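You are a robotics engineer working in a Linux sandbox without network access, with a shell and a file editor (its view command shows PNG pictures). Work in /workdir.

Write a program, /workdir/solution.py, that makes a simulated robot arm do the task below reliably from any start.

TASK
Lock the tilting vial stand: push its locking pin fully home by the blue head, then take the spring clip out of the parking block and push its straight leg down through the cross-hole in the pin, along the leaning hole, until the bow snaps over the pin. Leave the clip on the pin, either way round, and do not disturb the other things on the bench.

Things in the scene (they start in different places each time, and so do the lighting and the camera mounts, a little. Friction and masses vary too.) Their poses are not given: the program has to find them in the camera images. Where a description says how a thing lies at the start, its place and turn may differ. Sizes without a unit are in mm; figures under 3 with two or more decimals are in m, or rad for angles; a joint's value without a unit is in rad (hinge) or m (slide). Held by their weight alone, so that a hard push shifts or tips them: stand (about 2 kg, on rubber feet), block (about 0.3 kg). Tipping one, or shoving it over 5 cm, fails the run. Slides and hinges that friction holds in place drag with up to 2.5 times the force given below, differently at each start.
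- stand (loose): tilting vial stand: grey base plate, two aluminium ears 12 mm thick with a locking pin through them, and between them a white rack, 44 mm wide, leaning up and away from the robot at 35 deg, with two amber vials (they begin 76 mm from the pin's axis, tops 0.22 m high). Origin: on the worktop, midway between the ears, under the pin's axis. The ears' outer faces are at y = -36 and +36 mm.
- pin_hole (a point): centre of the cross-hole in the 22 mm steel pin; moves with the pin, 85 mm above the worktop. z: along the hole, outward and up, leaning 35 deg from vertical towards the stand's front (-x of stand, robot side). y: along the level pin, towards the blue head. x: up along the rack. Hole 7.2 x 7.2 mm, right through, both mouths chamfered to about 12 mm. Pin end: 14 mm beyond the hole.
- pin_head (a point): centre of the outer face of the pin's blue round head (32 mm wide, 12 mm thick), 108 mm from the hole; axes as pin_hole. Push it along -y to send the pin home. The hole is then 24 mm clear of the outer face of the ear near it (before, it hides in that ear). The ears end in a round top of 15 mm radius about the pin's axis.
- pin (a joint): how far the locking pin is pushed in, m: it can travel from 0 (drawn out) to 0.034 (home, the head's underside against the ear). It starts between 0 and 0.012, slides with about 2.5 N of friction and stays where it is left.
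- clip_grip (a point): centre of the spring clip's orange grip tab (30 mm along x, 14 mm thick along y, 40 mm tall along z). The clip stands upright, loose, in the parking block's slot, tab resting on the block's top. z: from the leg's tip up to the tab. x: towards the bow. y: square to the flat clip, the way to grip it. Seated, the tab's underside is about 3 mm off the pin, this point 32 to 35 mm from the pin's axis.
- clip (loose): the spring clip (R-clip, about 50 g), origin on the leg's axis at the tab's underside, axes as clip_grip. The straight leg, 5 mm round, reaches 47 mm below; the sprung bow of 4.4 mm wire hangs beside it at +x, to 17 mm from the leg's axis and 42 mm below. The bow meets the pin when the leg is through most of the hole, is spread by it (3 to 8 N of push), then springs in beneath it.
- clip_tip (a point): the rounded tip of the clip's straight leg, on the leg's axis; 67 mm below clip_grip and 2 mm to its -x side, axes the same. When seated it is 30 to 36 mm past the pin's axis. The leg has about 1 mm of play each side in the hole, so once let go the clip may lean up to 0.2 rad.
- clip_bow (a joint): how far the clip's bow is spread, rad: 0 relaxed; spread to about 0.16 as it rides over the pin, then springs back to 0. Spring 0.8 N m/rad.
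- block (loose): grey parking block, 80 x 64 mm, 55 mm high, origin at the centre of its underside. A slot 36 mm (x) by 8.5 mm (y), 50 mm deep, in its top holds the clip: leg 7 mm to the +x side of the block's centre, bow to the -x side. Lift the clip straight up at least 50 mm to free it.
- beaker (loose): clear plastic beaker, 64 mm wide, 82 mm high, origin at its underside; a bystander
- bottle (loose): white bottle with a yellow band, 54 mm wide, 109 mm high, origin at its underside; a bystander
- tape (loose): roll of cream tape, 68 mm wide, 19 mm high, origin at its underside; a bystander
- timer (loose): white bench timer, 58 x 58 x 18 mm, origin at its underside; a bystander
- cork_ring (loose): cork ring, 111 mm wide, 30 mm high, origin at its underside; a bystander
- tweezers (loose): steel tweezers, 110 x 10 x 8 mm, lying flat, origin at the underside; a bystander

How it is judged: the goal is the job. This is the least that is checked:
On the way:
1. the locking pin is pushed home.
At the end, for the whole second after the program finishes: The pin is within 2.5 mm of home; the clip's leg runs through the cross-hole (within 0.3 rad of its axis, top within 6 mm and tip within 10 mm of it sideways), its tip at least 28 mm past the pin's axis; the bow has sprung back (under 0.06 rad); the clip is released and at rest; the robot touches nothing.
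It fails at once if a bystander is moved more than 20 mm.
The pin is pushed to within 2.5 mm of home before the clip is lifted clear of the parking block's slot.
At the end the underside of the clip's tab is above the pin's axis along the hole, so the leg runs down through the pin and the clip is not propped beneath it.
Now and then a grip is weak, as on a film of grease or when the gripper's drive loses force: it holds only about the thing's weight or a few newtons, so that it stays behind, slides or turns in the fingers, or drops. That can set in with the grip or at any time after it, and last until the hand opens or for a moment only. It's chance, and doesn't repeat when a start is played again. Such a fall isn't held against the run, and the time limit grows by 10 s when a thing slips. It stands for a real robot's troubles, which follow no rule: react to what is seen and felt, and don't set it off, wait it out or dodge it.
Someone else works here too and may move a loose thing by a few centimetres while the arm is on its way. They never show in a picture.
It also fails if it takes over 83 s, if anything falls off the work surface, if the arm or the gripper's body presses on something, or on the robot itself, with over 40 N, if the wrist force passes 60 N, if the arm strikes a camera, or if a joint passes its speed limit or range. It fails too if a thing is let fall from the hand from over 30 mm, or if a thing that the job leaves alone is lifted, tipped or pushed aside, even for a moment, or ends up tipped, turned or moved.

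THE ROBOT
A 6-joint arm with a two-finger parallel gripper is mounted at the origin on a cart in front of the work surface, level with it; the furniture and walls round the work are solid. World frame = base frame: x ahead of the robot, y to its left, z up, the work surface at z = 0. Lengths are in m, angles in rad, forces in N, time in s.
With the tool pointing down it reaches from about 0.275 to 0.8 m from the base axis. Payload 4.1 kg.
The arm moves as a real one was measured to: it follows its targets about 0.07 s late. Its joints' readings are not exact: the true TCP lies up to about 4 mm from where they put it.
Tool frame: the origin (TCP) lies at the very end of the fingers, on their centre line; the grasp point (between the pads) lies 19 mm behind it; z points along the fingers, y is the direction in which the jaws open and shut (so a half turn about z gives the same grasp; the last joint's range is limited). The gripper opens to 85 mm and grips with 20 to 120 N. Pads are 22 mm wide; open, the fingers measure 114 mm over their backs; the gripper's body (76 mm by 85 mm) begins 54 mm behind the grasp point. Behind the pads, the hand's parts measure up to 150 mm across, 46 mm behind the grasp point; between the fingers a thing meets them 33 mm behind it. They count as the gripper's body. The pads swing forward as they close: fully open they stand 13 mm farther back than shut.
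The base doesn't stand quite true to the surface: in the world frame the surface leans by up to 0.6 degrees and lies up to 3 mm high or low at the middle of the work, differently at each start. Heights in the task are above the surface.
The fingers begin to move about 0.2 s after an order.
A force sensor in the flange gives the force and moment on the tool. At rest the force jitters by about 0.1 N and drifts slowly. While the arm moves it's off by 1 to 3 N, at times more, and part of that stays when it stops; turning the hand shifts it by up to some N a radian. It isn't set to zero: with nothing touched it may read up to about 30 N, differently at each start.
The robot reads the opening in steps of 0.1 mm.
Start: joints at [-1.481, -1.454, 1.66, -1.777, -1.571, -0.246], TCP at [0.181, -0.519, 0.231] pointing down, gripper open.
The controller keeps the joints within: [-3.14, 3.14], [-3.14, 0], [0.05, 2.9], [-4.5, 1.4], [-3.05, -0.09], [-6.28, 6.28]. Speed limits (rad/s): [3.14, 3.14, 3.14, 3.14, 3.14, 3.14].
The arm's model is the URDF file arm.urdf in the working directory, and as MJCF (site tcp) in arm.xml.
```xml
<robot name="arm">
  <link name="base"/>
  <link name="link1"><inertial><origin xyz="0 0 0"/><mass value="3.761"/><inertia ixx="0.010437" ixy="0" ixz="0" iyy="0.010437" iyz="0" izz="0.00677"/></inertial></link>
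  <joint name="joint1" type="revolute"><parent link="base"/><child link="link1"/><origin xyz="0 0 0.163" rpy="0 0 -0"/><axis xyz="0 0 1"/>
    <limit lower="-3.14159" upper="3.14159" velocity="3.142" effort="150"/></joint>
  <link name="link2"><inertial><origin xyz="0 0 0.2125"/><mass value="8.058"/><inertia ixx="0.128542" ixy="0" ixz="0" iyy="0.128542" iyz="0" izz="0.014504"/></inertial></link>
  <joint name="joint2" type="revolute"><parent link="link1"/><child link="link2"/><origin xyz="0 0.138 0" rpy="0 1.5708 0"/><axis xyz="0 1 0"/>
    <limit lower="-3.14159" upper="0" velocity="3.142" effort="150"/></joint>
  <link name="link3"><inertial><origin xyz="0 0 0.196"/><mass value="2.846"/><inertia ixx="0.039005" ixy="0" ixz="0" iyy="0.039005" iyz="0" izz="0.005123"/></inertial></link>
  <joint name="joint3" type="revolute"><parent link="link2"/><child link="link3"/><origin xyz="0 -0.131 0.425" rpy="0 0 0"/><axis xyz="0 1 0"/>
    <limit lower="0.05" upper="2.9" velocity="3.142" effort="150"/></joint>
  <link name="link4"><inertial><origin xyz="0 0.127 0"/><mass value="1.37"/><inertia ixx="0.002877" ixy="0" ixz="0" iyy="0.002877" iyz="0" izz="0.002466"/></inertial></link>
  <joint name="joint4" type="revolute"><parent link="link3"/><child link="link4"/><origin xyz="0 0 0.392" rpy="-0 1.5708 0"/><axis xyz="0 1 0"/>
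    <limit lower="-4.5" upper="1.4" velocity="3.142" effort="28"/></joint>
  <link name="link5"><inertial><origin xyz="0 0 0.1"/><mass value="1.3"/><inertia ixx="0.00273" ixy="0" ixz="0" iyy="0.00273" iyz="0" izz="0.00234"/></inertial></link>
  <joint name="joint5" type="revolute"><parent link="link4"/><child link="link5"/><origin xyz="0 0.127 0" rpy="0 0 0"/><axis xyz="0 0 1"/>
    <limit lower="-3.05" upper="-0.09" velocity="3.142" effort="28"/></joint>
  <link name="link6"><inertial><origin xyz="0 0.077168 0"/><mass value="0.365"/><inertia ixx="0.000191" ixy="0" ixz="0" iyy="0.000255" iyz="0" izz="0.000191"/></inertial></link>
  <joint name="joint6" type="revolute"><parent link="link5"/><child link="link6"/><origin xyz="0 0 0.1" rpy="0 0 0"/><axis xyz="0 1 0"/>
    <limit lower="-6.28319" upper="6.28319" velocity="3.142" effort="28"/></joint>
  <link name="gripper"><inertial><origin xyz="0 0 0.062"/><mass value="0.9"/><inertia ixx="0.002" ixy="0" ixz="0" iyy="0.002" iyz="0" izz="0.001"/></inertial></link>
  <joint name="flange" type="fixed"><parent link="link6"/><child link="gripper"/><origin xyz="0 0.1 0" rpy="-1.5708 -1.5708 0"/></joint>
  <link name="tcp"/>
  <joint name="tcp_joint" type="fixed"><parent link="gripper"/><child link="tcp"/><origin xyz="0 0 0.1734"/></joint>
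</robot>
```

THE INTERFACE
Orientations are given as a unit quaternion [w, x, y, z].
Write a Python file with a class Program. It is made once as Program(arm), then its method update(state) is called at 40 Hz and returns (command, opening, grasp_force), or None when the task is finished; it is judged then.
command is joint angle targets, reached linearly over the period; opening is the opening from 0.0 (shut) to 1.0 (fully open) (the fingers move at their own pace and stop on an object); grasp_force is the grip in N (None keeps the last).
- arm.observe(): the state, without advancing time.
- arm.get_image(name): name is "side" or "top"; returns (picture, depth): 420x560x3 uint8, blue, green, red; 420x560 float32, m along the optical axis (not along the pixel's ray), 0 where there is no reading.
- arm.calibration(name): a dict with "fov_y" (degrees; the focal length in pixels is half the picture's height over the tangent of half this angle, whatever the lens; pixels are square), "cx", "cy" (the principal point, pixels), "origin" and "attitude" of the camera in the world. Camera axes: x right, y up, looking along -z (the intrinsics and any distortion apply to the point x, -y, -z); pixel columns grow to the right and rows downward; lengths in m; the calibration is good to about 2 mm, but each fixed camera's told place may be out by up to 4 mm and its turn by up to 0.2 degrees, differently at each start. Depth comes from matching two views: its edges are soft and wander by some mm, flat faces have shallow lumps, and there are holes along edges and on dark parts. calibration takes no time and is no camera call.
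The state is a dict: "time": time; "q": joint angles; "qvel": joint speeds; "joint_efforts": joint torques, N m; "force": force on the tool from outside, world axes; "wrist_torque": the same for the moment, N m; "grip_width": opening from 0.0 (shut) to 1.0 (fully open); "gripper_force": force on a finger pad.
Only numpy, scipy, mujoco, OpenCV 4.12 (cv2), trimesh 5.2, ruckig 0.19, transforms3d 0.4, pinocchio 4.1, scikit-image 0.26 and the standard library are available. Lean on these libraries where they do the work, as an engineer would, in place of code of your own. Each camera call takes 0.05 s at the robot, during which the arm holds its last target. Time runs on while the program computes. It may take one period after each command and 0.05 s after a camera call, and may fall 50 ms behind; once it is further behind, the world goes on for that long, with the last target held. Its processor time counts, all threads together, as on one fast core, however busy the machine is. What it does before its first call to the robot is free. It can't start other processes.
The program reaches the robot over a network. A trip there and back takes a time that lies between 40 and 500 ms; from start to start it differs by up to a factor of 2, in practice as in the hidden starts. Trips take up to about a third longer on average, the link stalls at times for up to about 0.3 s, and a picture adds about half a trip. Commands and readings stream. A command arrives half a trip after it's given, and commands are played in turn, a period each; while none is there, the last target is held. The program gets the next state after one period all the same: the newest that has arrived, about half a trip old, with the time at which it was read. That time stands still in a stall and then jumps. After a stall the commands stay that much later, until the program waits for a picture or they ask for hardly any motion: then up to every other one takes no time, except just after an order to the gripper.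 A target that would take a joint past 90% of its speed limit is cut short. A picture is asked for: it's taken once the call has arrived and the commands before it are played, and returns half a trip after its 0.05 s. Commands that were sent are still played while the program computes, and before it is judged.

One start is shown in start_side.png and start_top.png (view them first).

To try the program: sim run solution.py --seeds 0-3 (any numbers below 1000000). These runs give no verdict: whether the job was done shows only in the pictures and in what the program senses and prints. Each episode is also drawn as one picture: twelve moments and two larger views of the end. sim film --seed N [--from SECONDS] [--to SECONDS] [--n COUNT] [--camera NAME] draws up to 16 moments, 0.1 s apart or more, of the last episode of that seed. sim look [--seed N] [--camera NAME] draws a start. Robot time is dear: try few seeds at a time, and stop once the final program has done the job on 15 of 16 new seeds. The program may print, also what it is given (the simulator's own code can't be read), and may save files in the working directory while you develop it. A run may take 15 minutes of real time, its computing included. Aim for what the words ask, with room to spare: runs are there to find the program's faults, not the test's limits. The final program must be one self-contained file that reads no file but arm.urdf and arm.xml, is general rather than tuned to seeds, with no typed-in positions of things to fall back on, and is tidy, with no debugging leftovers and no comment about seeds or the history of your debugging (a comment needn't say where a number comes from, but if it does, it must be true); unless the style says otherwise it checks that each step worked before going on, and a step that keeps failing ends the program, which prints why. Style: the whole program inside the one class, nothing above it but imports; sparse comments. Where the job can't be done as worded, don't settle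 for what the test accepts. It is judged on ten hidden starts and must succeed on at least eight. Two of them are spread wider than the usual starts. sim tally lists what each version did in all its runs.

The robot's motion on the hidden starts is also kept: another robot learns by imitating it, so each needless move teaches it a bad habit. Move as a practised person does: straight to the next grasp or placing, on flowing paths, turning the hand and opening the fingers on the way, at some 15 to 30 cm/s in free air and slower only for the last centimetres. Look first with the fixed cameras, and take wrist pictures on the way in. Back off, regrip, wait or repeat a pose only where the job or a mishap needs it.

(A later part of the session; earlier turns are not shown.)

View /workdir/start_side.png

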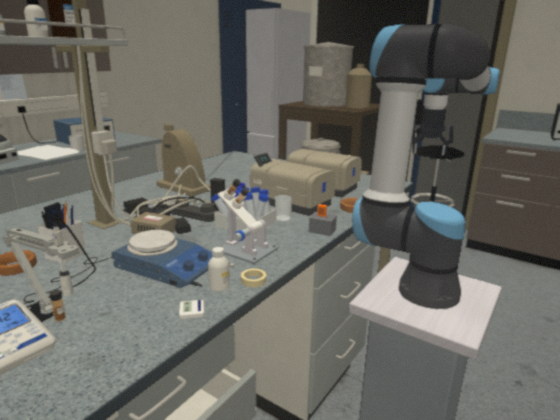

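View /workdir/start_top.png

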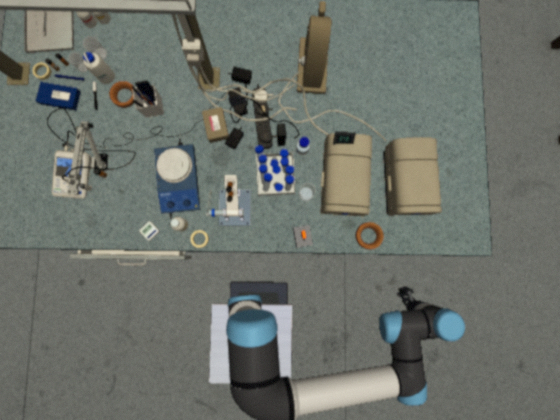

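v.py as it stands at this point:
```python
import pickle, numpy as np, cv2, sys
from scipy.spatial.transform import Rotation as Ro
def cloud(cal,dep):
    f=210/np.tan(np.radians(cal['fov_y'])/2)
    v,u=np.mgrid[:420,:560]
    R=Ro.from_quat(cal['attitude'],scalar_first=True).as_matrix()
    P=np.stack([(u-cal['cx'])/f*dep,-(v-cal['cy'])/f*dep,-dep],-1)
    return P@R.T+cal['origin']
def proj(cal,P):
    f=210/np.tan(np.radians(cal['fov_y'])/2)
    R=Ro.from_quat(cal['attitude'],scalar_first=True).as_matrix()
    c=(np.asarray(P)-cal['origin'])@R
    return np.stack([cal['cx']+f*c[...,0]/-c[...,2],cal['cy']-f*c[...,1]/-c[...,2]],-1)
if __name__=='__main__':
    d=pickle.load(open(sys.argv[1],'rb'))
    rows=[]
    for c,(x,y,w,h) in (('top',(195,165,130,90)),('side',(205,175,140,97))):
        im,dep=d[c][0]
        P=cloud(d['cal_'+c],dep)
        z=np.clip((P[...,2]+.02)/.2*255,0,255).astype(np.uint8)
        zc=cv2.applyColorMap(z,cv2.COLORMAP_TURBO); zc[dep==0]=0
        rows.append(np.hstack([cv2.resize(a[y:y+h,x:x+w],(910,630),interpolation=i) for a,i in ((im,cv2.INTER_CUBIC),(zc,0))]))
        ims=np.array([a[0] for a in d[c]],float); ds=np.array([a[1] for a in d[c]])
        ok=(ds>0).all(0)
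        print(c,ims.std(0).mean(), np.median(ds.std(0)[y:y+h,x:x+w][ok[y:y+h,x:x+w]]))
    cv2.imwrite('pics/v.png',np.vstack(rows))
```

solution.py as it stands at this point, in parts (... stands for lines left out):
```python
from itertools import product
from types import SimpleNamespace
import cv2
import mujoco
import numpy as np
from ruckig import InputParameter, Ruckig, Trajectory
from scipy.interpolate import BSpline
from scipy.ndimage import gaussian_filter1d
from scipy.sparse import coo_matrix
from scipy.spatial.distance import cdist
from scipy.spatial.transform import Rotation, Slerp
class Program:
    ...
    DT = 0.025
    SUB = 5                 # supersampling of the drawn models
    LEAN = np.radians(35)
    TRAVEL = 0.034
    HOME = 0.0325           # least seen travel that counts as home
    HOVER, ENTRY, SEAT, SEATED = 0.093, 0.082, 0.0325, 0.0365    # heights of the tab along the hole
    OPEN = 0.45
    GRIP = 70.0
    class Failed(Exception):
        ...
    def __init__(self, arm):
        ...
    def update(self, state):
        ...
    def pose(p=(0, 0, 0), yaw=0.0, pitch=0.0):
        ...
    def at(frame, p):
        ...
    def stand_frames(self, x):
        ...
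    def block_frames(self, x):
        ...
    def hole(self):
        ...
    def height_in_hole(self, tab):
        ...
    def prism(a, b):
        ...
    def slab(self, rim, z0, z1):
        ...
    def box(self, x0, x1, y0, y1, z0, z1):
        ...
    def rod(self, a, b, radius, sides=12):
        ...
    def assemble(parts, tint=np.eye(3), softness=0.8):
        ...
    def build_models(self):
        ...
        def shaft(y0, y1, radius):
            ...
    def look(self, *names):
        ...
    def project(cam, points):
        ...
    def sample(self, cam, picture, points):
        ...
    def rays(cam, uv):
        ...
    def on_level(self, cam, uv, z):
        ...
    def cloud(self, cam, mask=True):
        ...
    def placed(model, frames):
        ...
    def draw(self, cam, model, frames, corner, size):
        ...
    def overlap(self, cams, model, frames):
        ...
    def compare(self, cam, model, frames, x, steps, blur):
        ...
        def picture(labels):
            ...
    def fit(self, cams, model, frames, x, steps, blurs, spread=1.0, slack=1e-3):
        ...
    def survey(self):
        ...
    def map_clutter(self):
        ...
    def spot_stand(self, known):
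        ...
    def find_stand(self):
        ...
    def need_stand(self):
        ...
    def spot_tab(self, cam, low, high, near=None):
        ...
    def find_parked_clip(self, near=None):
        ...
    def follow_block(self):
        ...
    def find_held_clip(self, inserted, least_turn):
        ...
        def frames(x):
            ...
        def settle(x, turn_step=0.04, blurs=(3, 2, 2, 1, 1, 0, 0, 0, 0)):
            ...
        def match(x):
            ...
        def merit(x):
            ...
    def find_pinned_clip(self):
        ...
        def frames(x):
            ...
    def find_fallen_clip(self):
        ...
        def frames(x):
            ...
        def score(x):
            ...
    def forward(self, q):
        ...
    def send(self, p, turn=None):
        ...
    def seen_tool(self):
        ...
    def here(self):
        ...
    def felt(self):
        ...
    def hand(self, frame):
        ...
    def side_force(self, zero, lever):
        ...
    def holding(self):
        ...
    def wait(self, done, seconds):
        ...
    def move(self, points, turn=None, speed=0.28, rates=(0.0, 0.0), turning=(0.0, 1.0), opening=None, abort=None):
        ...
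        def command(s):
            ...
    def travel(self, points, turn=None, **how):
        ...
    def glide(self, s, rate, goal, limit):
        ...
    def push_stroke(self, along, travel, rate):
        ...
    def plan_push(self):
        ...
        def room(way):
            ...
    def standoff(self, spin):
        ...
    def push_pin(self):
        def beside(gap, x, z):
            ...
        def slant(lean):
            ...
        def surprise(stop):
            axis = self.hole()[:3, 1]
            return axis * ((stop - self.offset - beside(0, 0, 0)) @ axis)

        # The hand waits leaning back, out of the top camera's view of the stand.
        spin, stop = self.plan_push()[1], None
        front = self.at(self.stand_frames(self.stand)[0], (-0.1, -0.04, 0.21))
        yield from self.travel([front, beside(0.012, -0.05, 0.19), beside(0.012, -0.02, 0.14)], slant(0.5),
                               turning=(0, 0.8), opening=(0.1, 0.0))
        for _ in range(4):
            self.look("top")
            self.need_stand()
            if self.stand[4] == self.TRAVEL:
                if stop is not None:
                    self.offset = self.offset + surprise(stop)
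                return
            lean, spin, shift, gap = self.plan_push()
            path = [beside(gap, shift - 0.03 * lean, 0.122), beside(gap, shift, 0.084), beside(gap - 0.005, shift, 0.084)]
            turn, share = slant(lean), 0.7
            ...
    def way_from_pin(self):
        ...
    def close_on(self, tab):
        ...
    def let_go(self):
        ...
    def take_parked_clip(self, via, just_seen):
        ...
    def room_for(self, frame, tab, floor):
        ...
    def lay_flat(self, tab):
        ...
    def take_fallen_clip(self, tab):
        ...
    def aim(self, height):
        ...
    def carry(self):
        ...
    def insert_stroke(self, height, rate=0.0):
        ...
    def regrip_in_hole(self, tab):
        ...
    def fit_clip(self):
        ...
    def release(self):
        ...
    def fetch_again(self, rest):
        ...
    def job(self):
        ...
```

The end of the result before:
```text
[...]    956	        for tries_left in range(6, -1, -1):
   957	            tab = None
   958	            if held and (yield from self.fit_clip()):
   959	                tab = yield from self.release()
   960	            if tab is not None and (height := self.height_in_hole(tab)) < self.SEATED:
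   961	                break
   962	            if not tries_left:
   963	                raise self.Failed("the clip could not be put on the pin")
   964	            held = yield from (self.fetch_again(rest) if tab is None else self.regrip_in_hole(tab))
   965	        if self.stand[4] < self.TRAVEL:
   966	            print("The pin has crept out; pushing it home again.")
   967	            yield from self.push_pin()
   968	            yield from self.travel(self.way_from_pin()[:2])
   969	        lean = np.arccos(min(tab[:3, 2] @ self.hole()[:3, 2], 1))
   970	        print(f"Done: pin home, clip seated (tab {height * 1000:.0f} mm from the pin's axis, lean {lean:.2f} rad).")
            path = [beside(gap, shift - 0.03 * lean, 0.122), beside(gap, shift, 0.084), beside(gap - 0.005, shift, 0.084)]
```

```bash
cd /workdir && cat t12.py; export OMP_NUM_THREADS=1 OPENBLAS_NUM_THREADS=1; timeout 900 python t12.py 2>&1 | tail -50; sed -n 735,740p solution.py
```

```text
from rp import *
import time,itertools
r,arm,p=load(60275); p.stand=np.array([0.4839,0.1069,-0.0007,-0.1033,0.009])
c=p.at(np.linalg.inv(p.stand_frames(p.stand)[0]),p.clutter)*1000
print('x\\y',*['%4d'%y for y in range(176,80,-6)])
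for x in range(24,-66,-6): print('%3d'%x,*['%4d'%c[(abs(c[:,0]-x)<3)&(abs(c[:,1]-y)<3),2].max(initial=0) for y in range(176,80,-6)])
import solution,inspect,textwrap
src=textwrap.dedent(inspect.getsource(solution.Program.plan_push)).replace("return best[1]","return best,room((.5,0,.002,.012))")
ns=dict(vars(solution)); exec(src,ns)
s0=p.stand.copy()
for dx in (.06,.025,0,-.025,-.05):
    for dy in (0,-.015,-.03):
        p.stand=s0+[dx,dy,0,0,0]; t=time.time(); b,d=ns['plan_push'](p); print(dx,dy,'room %.1f'%(b[0]*1e3),np.round(b[1],3),'default %.1f'%(d*1e3),'%.2fs'%(time.time()-t))
for n in (35118,37409,74890,15629,62683,50645,63651,12833,12657,96493,38435,40228,97606):
    r,arm,p=load(n); b,d=ns['plan_push'](p); print(n,'room %.1f'%(b[0]*1e3),np.round(b[1],3),len(p.clutter))
x\y  176  170  164  158  152  146  140  134  128  122  116  110  104   98   92   86
 24   35   33    0    0    0    0    0    0    0    0    0    0    0    0    0    0
 18    0    0    0    0    0    0    0    0    0    0    0    0    0    0    0    0
 12    0    0    0    0    0    0   47    0    0    0    0    0    0    0    0    0
  6    0    0    0   49   52   58   61    0   71   33    0    0    0    0    0    0
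  0    0    0    0    0   81   79   86   93   89   62    0    0    0    0    0    0
 -6   34    0    0   73    0   96  104  105   99   85   52    0    0    0    0    0
-12    0    0   65    0   89  100  105  107  106   86   69   57    0    0    0    0
-18   37   38   66    0   96  102  109  110  106   88   84   36    0    0    0    0
-24    0    0   57    0   80   98  104  105   98   90   77   53    0    0    0    0
-30    0    0   45   55    0   79   93   86   84   84   61    0    0    0    0    0
-36    0    0    0   41   65   78   78   85   74   63    0    0    0    0    0    0
-42    0    0    0   35    0   48   55   58    0    0    0    0    0    0    0    0
-48    0    0    0    0    0    0    0    0    0    0    0    0    0    0    0    0
-54    0    0    0    0    0    0    0    0    0    0    0    0    0    0    0    0
-60    0    0    0    0    0    0    0    0    0    0    0    0    0    0    0    0
0.06 0 room 26.1 [0.5   0.    0.002 0.012] default 26.1 0.02s
0.06 -0.015 room 29.8 [0.5   0.    0.002 0.012] default 29.8 0.01s
0.06 -0.03 room 31.0 [0.5   0.    0.002 0.012] default 31.0 0.01s
0.025 0 room 20.1 [0.25  0.    0.009 0.012] default 5.3 0.02s
0.025 -0.015 room 24.2 [0.    0.    0.002 0.012] default 5.0 0.01s
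0.025 -0.03 room 19.7 [0.25  0.    0.002 0.012] default 7.9 0.01s
0 0 room 9.5 [0.    1.571 0.009 0.007] default 0.7 0.14s
0 -0.015 room 17.6 [0.    1.571 0.009 0.012] default 6.8 0.05s
0 -0.03 room 19.6 [0.    0.    0.002 0.012] default 14.5 0.01s
-0.025 0 room 9.1 [ 0.5    1.571 -0.006  0.007] default 1.1 0.10s
-0.025 -0.015 room 17.6 [0.5   1.571 0.002 0.012] default 11.6 0.03s
-0.025 -0.03 room 23.4 [0.5   0.    0.002 0.012] default 23.4 0.00s
-0.05 0 room 17.0 [ 0.5    0.    -0.006  0.012] default 11.2 0.02s
-0.05 -0.015 room 21.1 [0.5   0.    0.002 0.012] default 21.1 0.00s
-0.05 -0.03 room 32.7 [0.5   0.    0.002 0.012] default 32.7 0.00s
35118 room 26.4 [0.5   0.    0.002 0.012] 7271
37409 room 30.7 [0.5   0.    0.002 0.012] 8121
74890 room 18.0 [0.5   0.    0.002 0.012] 7218
15629 room 67.1 [0.5   0.    0.002 0.012] 8852
62683 room 1000.0 [0.5   0.    0.002 0.012] 7749
50645 room 39.5 [0.5   0.    0.002 0.012] 8447
63651 room 16.6 [0.    1.571 0.009 0.012] 8332
12833 room 116.4 [0.5   0.    0.002 0.012] 8150
12657 room 22.2 [0.5   0.    0.002 0.012] 7145
96493 room 118.5 [0.5   0.    0.002 0.012] 9352
38435 room 42.3 [0.5   0.    0.002 0.012] 8175
40228 room 35.1 [0.5   0.    0.002 0.012] 7558
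97606 room 41.5 [0.5   0.    0.002 0.012] 7697
                    self.offset = self.offset + surprise(stop)
                    return
            back = self.here() - 0.012 * along
            yield from self.travel([back, back + (-0.02, 0, 0.055)], speed=0.15)
        raise self.Failed("the pin will not go home")
```

```bash
cd /workdir && python - <<'E'
s=open('solution.py').read()
s=s.replace("""            path = [beside(gap, shift - 0.03 * lean, 0.122), beside(gap, shift, 0.084), beside(gap - 0.005, shift, 0.084)]
""","""            path = [beside(gap, shift - 0.03 * lean, 0.122)] + [beside(g, shift, 0.084) for g in (gap, gap - 0.005)]
""")
open('solution.py','w').write(s)
E
awk 'length>120' solution.py; cat dev.py; sim run dev.py --seeds 102
```

```text
import sys, pickle, numpy as np, time, importlib.util
spec=importlib.util.spec_from_file_location('sol','/workdir/solution.py'); sol=importlib.util.module_from_spec(spec); spec.loader.exec_module(sol)
np.set_printoptions(precision=4,suppress=True,linewidth=200)
class Arm:
    def __init__(s,a,p): s.a=a; s.p=p
    def observe(s): return s.a.observe()
    def calibration(s,n):
        c=s.a.calibration(n); s.p.rec['cal'][n]=c; return c
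    def get_image(s,n):
        r=s.a.get_image(n); s.p.rec['img'].append(dict(name=n,im=r[0],dep=r[1],k=len(s.p.rec['log']),tool=s.p.tool.copy(),t=s.p.state['time'])); return r
class Program(sol.Program):
    def __init__(s,arm):
        s.rec=dict(cal={},img=[],log=[],notes=[]); super().__init__(Arm(arm,s))
    def note(s,*a):
        print('%.2f'%s.state['time'],*[round(float(v),4) if isinstance(v,(float,np.floating)) else v.ravel() if isinstance(v,np.ndarray) else v for v in a]); s.rec['notes'].append((len(s.rec['log']),a))
        if a[0] in('aborted',):
            for l in s.rec['log'][-12::2]: print('     %.2f z cmd %.1f meas %.1f w %.1f gf %.1f'%(l['time'],l['tool'][2,3]*1e3,l['meas'][2,3]*1e3,l['grip_width']*85,l['gripper_force']),l['force'].round(1))
    def update(s,st):
        r=None
        try:
            r=super().update(st)
            s.rec['log'].append(dict(st,tool=s.tool.copy(),meas=s.forward(st['q']),op=s.opening))
        finally:
            if r is None:
                n=int(abs(s.rec['cal']['top']['origin'][0])*1e7)%100000
                pickle.dump(s.rec,open(f'/workdir/data/r{n}.pkl','wb')); print('rec',n)
        return r
seed 102: ran (21.72 s, 0.92 s of it while the program computed)
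  peaks (forces smoothed over 0.04 s; joint_speed as a share of its limit): {'wrist_N': 10.47, 'joint_speed': 0.48}; upsets: ['stand was moved 26 mm at 3.4 s']
  printed:
    Done: pin home, clip seated (tab 29 mm from the pin's axis, lean 0.17 rad).
    rec 60275
seed 102 drawn, picture: /workdir/pics/film_44_102.png
1 run
```

View /workdir/pics/film_44_102.png

```bash
cd /workdir && sim film --seed 102 --from 3.5 --to 11 --n 16 --camera side; cat pl.py | head -30; cat tr.py | head -30
```

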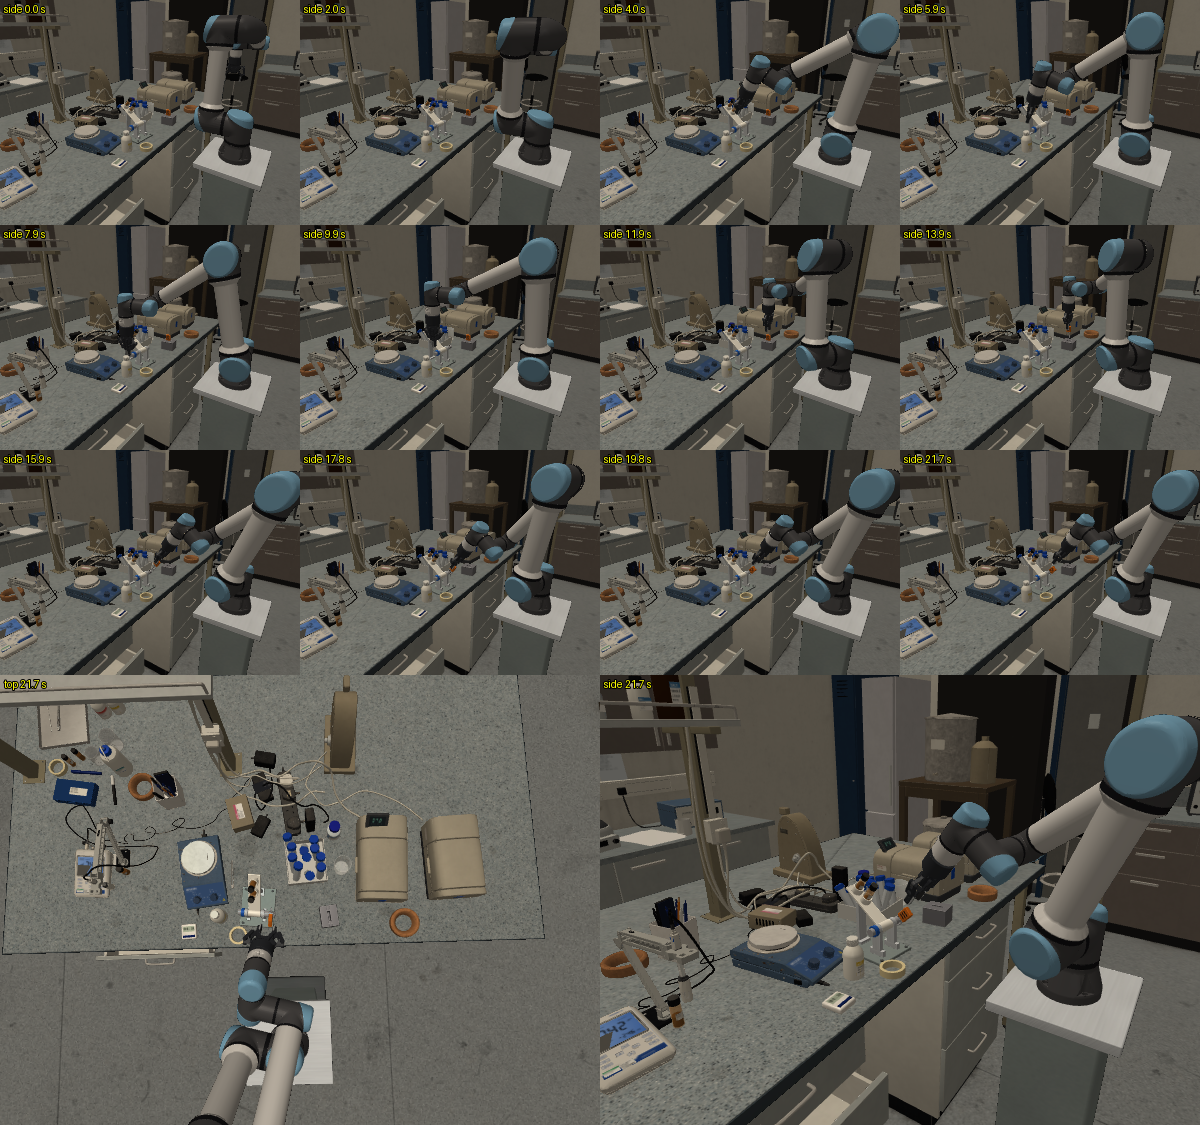

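```text
picture: /workdir/pics/part_2_102.png
import pickle, sys, numpy as np, cv2
from v import proj
r=pickle.load(open(f'data/r{sys.argv[1]}.pkl','rb'))
T=[]
for a in r['img'][2:]:
    u,v=proj(r['cal'][a['name']],a['tool'][:3,3]).astype(int)
    im=cv2.getRectSubPix(a['im'],(80,80),(float(u),float(v)))
    im=cv2.resize(im,None,fx=5,fy=5,interpolation=cv2.INTER_CUBIC); cv2.putText(im,'%.1f'%a['t'],(5,25),0,.8,(0,0,255),2); T.append(im)
while len(T)%4: T.append(T[0]*0)
cv2.imwrite('pics/v.png',np.vstack([np.hstack(T[i:i+4]) for i in range(0,len(T),4)]))
import pickle, sys, numpy as np
np.set_printoptions(precision=1,suppress=True,linewidth=200,sign=' ',floatmode='fixed')
r=pickle.load(open(f'data/r{sys.argv[1]}.pkl','rb'))
t0,t1,k=float(sys.argv[2]),float(sys.argv[3]),int(sys.argv[4]); fr=sys.argv[5]
import solution
P=solution.Program(None)
st=[a[1] for n,a in r['notes'] if a[0]=='stand'][0]
F=P.stand_frames(st); F=F[0] if fr=='base' else F[1]@P.pose((0,-.06,0))
if fr=='tab': F=P.block_frames([a[1] for n,a in r['notes'] if a[0]=='block'][0])[0]
I=np.linalg.inv(F); L=[s for s in r['log'] if t0<=s['time']<=t1]; f0=L[0]['force']; m0=L[0]['wrist_torque']
for s in L[::k]:
    print('%.2f'%s['time'],P.at(I,s['tool'][:3,3])*1000,P.at(I,s['meas'][:3,3])*1000,'F',(s['force']-f0)@F[:3,:3],'M',(s['wrist_torque']-m0)@F[:3,:3]*10,'w %.1f gf %.1f'%(s['grip_width']*85,s['gripper_force']))
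```

```bash
cd /workdir && cat > t13.py <<'E'
import pickle,sys,numpy as np,cv2
np.set_printoptions(precision=1,suppress=True,linewidth=200,sign=' ',floatmode='fixed')
r=pickle.load(open(f'data/r{sys.argv[1]}.pkl','rb'))
L=[s for s in r['log'] if float(sys.argv[2])<=s['time']<=float(sys.argv[3])]; f0=L[0]['force']; m0=L[0]['wrist_torque']
for s in L[::4]:
    print('%.2f'%s['time'],s['tool'][:3,3]*1000,s['meas'][:3,3]*1000,'F',(s['force']-f0),'M',(s['wrist_torque']-m0)*10,'w %.1f'%(s['grip_width']*85))
print([(a['name'],round(a['t'],1)) for a in r['img']])
tops=[a for a in r['img'] if a['name']=='top']; sides=[a for a in r['img'] if a['name']=='side']
from v import proj
p=[s for s in L][len(L)//2]['tool'][:3,3].copy(); p[2]=.08
T=[]
for a in (tops[0],tops[1],tops[-1],sides[0],sides[1],sides[-1]):
    u,v=proj(r['cal'][a['name']],p)
    T.append(cv2.resize(cv2.getRectSubPix(a['im'],(100,100),(float(u),float(v))),None,fx=4,fy=4,interpolation=cv2.INTER_CUBIC))
cv2.imwrite('pics/v.png',np.vstack([np.hstack(T[:3]),np.hstack(T[3:])]))
E
python t13.py 60275 5 11.5
```

View /workdir/pics/v.png

```text
5.00 [ 499.7  209.8  139.5] [ 499.6  209.9  139.3] F [ 0.0  0.0  0.0] M [ 0.0  0.0  0.0] w 0.0
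5.10 [ 500.5  209.2  140.3] [ 499.6  209.9  139.3] F [-0.0  0.1  0.0] M [ 0.0  0.2 -0.1] w 0.0
5.20 [ 501.3  208.6  140.8] [ 499.7  209.8  139.4] F [-0.4  0.1 -0.3] M [ 0.0  0.4 -0.0] w 0.0
5.30 [ 501.9  208.1  140.8] [ 500.4  209.3  140.2] F [-0.6  0.8 -1.0] M [ 0.1  0.2 -0.1] w 0.0
5.39 [ 502.5  207.7  140.5] [ 501.1  208.8  140.6] F [-0.6  0.7  0.6] M [-0.3 -0.1 -0.0] w 0.0
5.50 [ 502.9  207.3  139.8] [ 501.8  208.2  140.7] F [-0.9  0.7 -0.2] M [-0.7 -0.3 -0.2] w 0.0
5.60 [ 503.3  207.1  138.5] [ 502.3  207.8  140.5] F [-1.7 -1.7 -0.0] M [-1.0 -0.7 -0.3] w 0.0
5.70 [ 503.6  206.8  136.5] [ 502.8  207.4  139.8] F [ 0.1  0.7  1.4] M [-1.5 -1.3 -0.3] w 0.0
5.80 [ 503.7  206.7  133.9] [ 503.2  207.1  138.6] F [-0.4  1.8 -0.3] M [-1.8 -1.9 -0.2] w 0.0
5.90 [ 503.7  206.7  131.1] [ 503.6  206.8  136.7] F [-0.3 -0.8  1.5] M [-2.2 -2.7 -0.4] w 0.0
6.00 [ 503.7  206.7  128.4] [ 503.7  206.7  134.1] F [-1.9 -0.2  0.5] M [-2.5 -3.5 -0.4] w 0.0
6.10 [ 503.7  206.7  125.6] [ 503.7  206.7  131.4] F [ 0.4 -1.3 -0.5] M [-2.6 -4.5 -0.4] w 0.0
6.20 [ 503.7  206.7  122.9] [ 503.7  206.7  128.6] F [-0.1 -0.8  1.2] M [-2.4 -5.4 -0.3] w 0.0
6.30 [ 503.7  206.7  120.1] [ 503.8  206.7  125.9] F [-1.6  0.2  0.5] M [-2.2 -6.3 -0.2] w 0.0
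6.40 [ 503.7  206.7  117.4] [ 503.8  206.7  123.2] F [-0.1  1.1 -0.4] M [-2.0 -7.0 -0.1] w 0.0
6.50 [ 503.7  206.7  114.6] [ 503.8  206.7  120.4] F [ 0.3 -0.7  0.5] M [-1.6 -7.6 -0.1] w 0.0
6.60 [ 503.7  206.7  111.9] [ 503.8  206.7  117.6] F [ 1.0 -0.6  0.3] M [-1.5 -8.0 -0.0] w 0.0
6.70 [ 503.7  206.7  109.1] [ 503.8  206.7  114.9] F [ 0.5  0.3  0.9] M [-1.3 -8.5  0.0] w 0.0
6.80 [ 503.7  206.7  106.4] [ 503.8  206.8  112.2] F [ 0.5  1.0  0.4] M [-1.1 -8.7  0.0] w 0.0
6.90 [ 503.7  206.7  103.6] [ 503.7  206.8  109.4] F [-0.3 -0.2  0.9] M [-1.2 -8.2  0.0] w 0.0
7.00 [ 503.7  206.7  100.9] [ 503.7  206.8  106.6] F [-0.1  0.3  0.1] M [-1.3 -8.3 -0.0] w 0.0
7.10 [ 503.7  206.7   98.1] [ 503.7  206.7  103.9] F [ 0.8  0.3  1.0] M [-1.1 -8.3  0.0] w 0.0
7.20 [ 503.7  206.5   95.4] [ 503.7  206.7  101.1] F [ 0.3 -0.0  0.4] M [-1.2 -8.4  0.0] w 0.0
7.30 [ 503.7  206.3   92.6] [ 503.7  206.6   98.4] F [ 0.9  0.3  0.6] M [-1.1 -8.3  0.1] w 0.0
7.40 [ 503.6  205.9   89.9] [ 503.7  206.5   95.6] F [-0.2  0.6  0.5] M [-1.4 -8.3  0.0] w 0.0
7.50 [ 503.5  205.3   87.5] [ 503.7  206.3   92.9] F [ 0.4 -0.3  0.4] M [-1.2 -8.4  0.0] w 0.0
7.59 [ 503.5  204.6   85.7] [ 503.6  206.0   90.4] F [ 0.5 -0.6  0.2] M [-1.2 -8.3  0.2] w 0.0
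7.70 [ 503.4  203.9   84.5] [ 503.5  205.4   87.7] F [ 0.3 -0.1 -0.7] M [-1.2 -8.4 -0.0] w 0.0
7.80 [ 503.3  203.1   83.7] [ 503.4  204.7   85.8] F [ 0.3 -0.6 -0.2] M [-1.2 -8.3  0.2] w 0.0
7.90 [ 503.2  202.2   83.4] [ 503.4  203.9   84.5] F [ 0.4  0.1  0.3] M [-1.2 -8.4  0.1] w 0.0
8.00 [ 503.0  200.0   83.1] [ 503.3  203.1   83.8] F [ 0.4  0.5  0.2] M [-1.2 -8.3  0.1] w 0.0
8.10 [ 502.6  196.5   82.7] [ 503.2  202.3   83.4] F [ 0.7  0.3 -0.6] M [-1.3 -8.3 -0.0] w 0.0
8.20 [ 502.2  193.1   82.2] [ 503.0  200.3   83.2] F [ 0.7  0.8  0.2] M [-1.0 -8.4  0.0] w 0.0
8.30 [ 501.9  189.8   81.8] [ 502.7  197.3   82.8] F [ 0.5  6.7  2.9] M [14.5 -8.4 -0.2] w 0.0
8.40 [ 501.5  186.6   81.4] [ 502.4  194.1   82.6] F [ 0.0  6.3  6.2] M [14.0 -5.3 -0.4] w 0.0
8.50 [ 501.2  183.4   80.9] [ 502.1  190.8   82.3] F [-0.3  5.9  5.7] M [13.9 -6.5 -0.3] w 0.0
8.60 [ 500.8  180.1   80.5] [ 501.8  187.5   81.9] F [-0.5  6.1  5.7] M [13.9 -6.9 -0.3] w 0.0
8.69 [ 500.5  177.0   80.1] [ 501.5  184.5   81.5] F [-0.6  7.1  5.9] M [13.9 -7.3 -0.2] w 0.0
8.80 [ 500.3  174.8   79.8] [ 501.1  181.0   81.0] F [ 0.3  6.0  5.7] M [13.9 -7.7 -0.3] w 0.0
8.90 [ 500.1  173.6   79.7] [ 500.8  177.8   80.6] F [-1.0  6.7  6.0] M [13.7 -7.6 -0.2] w 0.0
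9.00 [ 500.1  173.5   79.6] [ 500.5  175.6   80.3] F [ 0.1  6.0  5.9] M [13.2 -7.9 -0.2] w 0.0
9.10 [ 500.1  173.2   79.6] [ 500.4  174.3   80.1] F [ 0.4  5.5  5.3] M [13.2 -7.9 -0.2] w 0.0
9.20 [ 500.1  173.5   79.8] [ 500.4  174.2   80.2] F [ 0.5  7.3  5.4] M [16.9 -8.4 -0.4] w 0.0
9.30 [ 500.1  175.3   81.3] [ 500.4  174.2   80.1] F [ 0.8  9.2  6.0] M [22.2 -8.9 -0.5] w 0.0
9.40 [ 499.3  178.8   86.1] [ 500.3  174.3   80.3] F [ 1.2  6.9  2.8] M [ 16.1 -10.0  -0.2] w -0.0
9.50 [ 494.7  183.6   99.4] [ 500.1  175.2   81.2] F [ 0.4 -1.0 -0.6] M [-1.7 -8.4  0.1] w 0.0
9.60 [ 485.1  186.8  121.2] [ 499.2  178.5   85.6] F [ 0.4 -0.4 -1.9] M [-1.6 -8.8 -0.0] w 0.0
9.70 [ 475.5  186.2  140.3] [ 494.8  183.0   97.8] F [ 1.8  0.1 -1.0] M [-0.9 -9.3  0.1] w 0.0
9.80 [ 466.7  177.8  154.6] [ 485.9  186.5  118.9] F [ 0.2  2.2 -0.6] M [-0.8 -8.4 -0.0] w 0.0
9.89 [ 457.9  161.1  165.4] [ 477.2  186.5  137.3] F [-0.1 -0.6  0.3] M [-0.1 -8.2  0.1] w 0.0
10.00 [ 450.0  138.2  171.8] [ 467.5  178.6  153.5] F [-0.4  1.3  0.3] M [ 0.1 -8.4  0.0] w 0.0
10.10 [ 443.7  113.8  174.6] [ 458.8  162.6  164.6] F [ 0.1  2.4 -0.1] M [-0.1 -8.1  0.0] w 0.0
10.20 [ 439.2   88.8  176.1] [ 450.9  140.3  171.5] F [-0.5  0.7  1.1] M [-1.0 -8.0  0.0] w 0.0
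10.30 [ 437.0   63.5  177.3] [ 444.3  115.9  174.5] F [-0.2  0.0 -1.1] M [-1.2 -8.0  0.0] w 13.3
10.40 [ 436.7   38.1  178.3] [ 439.7   90.9  176.0] F [ 0.6  1.1 -2.5] M [-1.2 -7.9 -0.2] w 28.2
10.50 [ 438.1   12.7  179.1] [ 437.3   65.7  177.2] F [ 1.0  0.1  1.9] M [-1.3 -8.0 -0.2] w 38.1
10.60 [441.0 -12.5 179.7] [ 436.9   40.3  178.3] F [ 0.1  0.2 -0.7] M [-1.4 -7.9 -0.2] w 38.3
10.70 [445.0 -37.6 180.2] [ 438.1   14.9  179.1] F [-0.8 -2.4 -0.7] M [-1.3 -7.9 -0.2] w 38.3
10.80 [450.1 -62.5 180.6] [440.8 -10.4 179.7] F [ 1.3 -0.4 -0.1] M [-1.3 -8.0 -0.2] w 38.3
10.90 [455.7 -87.3 179.8] [444.7 -35.5 180.2] F [ 0.6 -0.6  2.1] M [-1.3 -8.0 -0.3] w 38.3
11.00 [ 461.3 -111.9  176.3] [449.8 -60.4 180.6] F [ 0.2  1.7  0.2] M [-1.2 -8.0 -0.2] w 38.3
11.10 [ 466.5 -135.0  168.5] [455.4 -85.2 180.0] F [-0.7  1.0  1.3] M [-1.3 -8.1 -0.1] w 38.3
11.20 [ 470.6 -153.0  155.6] [ 461.0 -109.8  176.7] F [-0.6  2.5  0.3] M [-1.3 -8.3 -0.3] w 38.3
11.30 [ 472.8 -162.8  140.3] [ 466.3 -133.1  169.3] F [-1.5  0.7  1.2] M [-2.0 -8.3 -0.2] w 38.3
11.40 [ 473.6 -166.4  127.3] [ 470.4 -151.6  156.9] F [ 0.2  0.4 -0.5] M [-2.6 -8.5 -0.1] w 38.3
11.50 [ 473.8 -167.1  119.3] [ 472.7 -162.2  141.7] F [-0.1 -0.1  0.1] M [-2.4 -8.6 -0.1] w 38.3
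[('top', 0.0), ('side', 0.0), ('top', 4.4), ('side', 11.7), ('top', 15.1), ('side', 15.1), ('top', 18.1), ('side', 18.1), ('top', 19.8), ('side', 19.8)]
```

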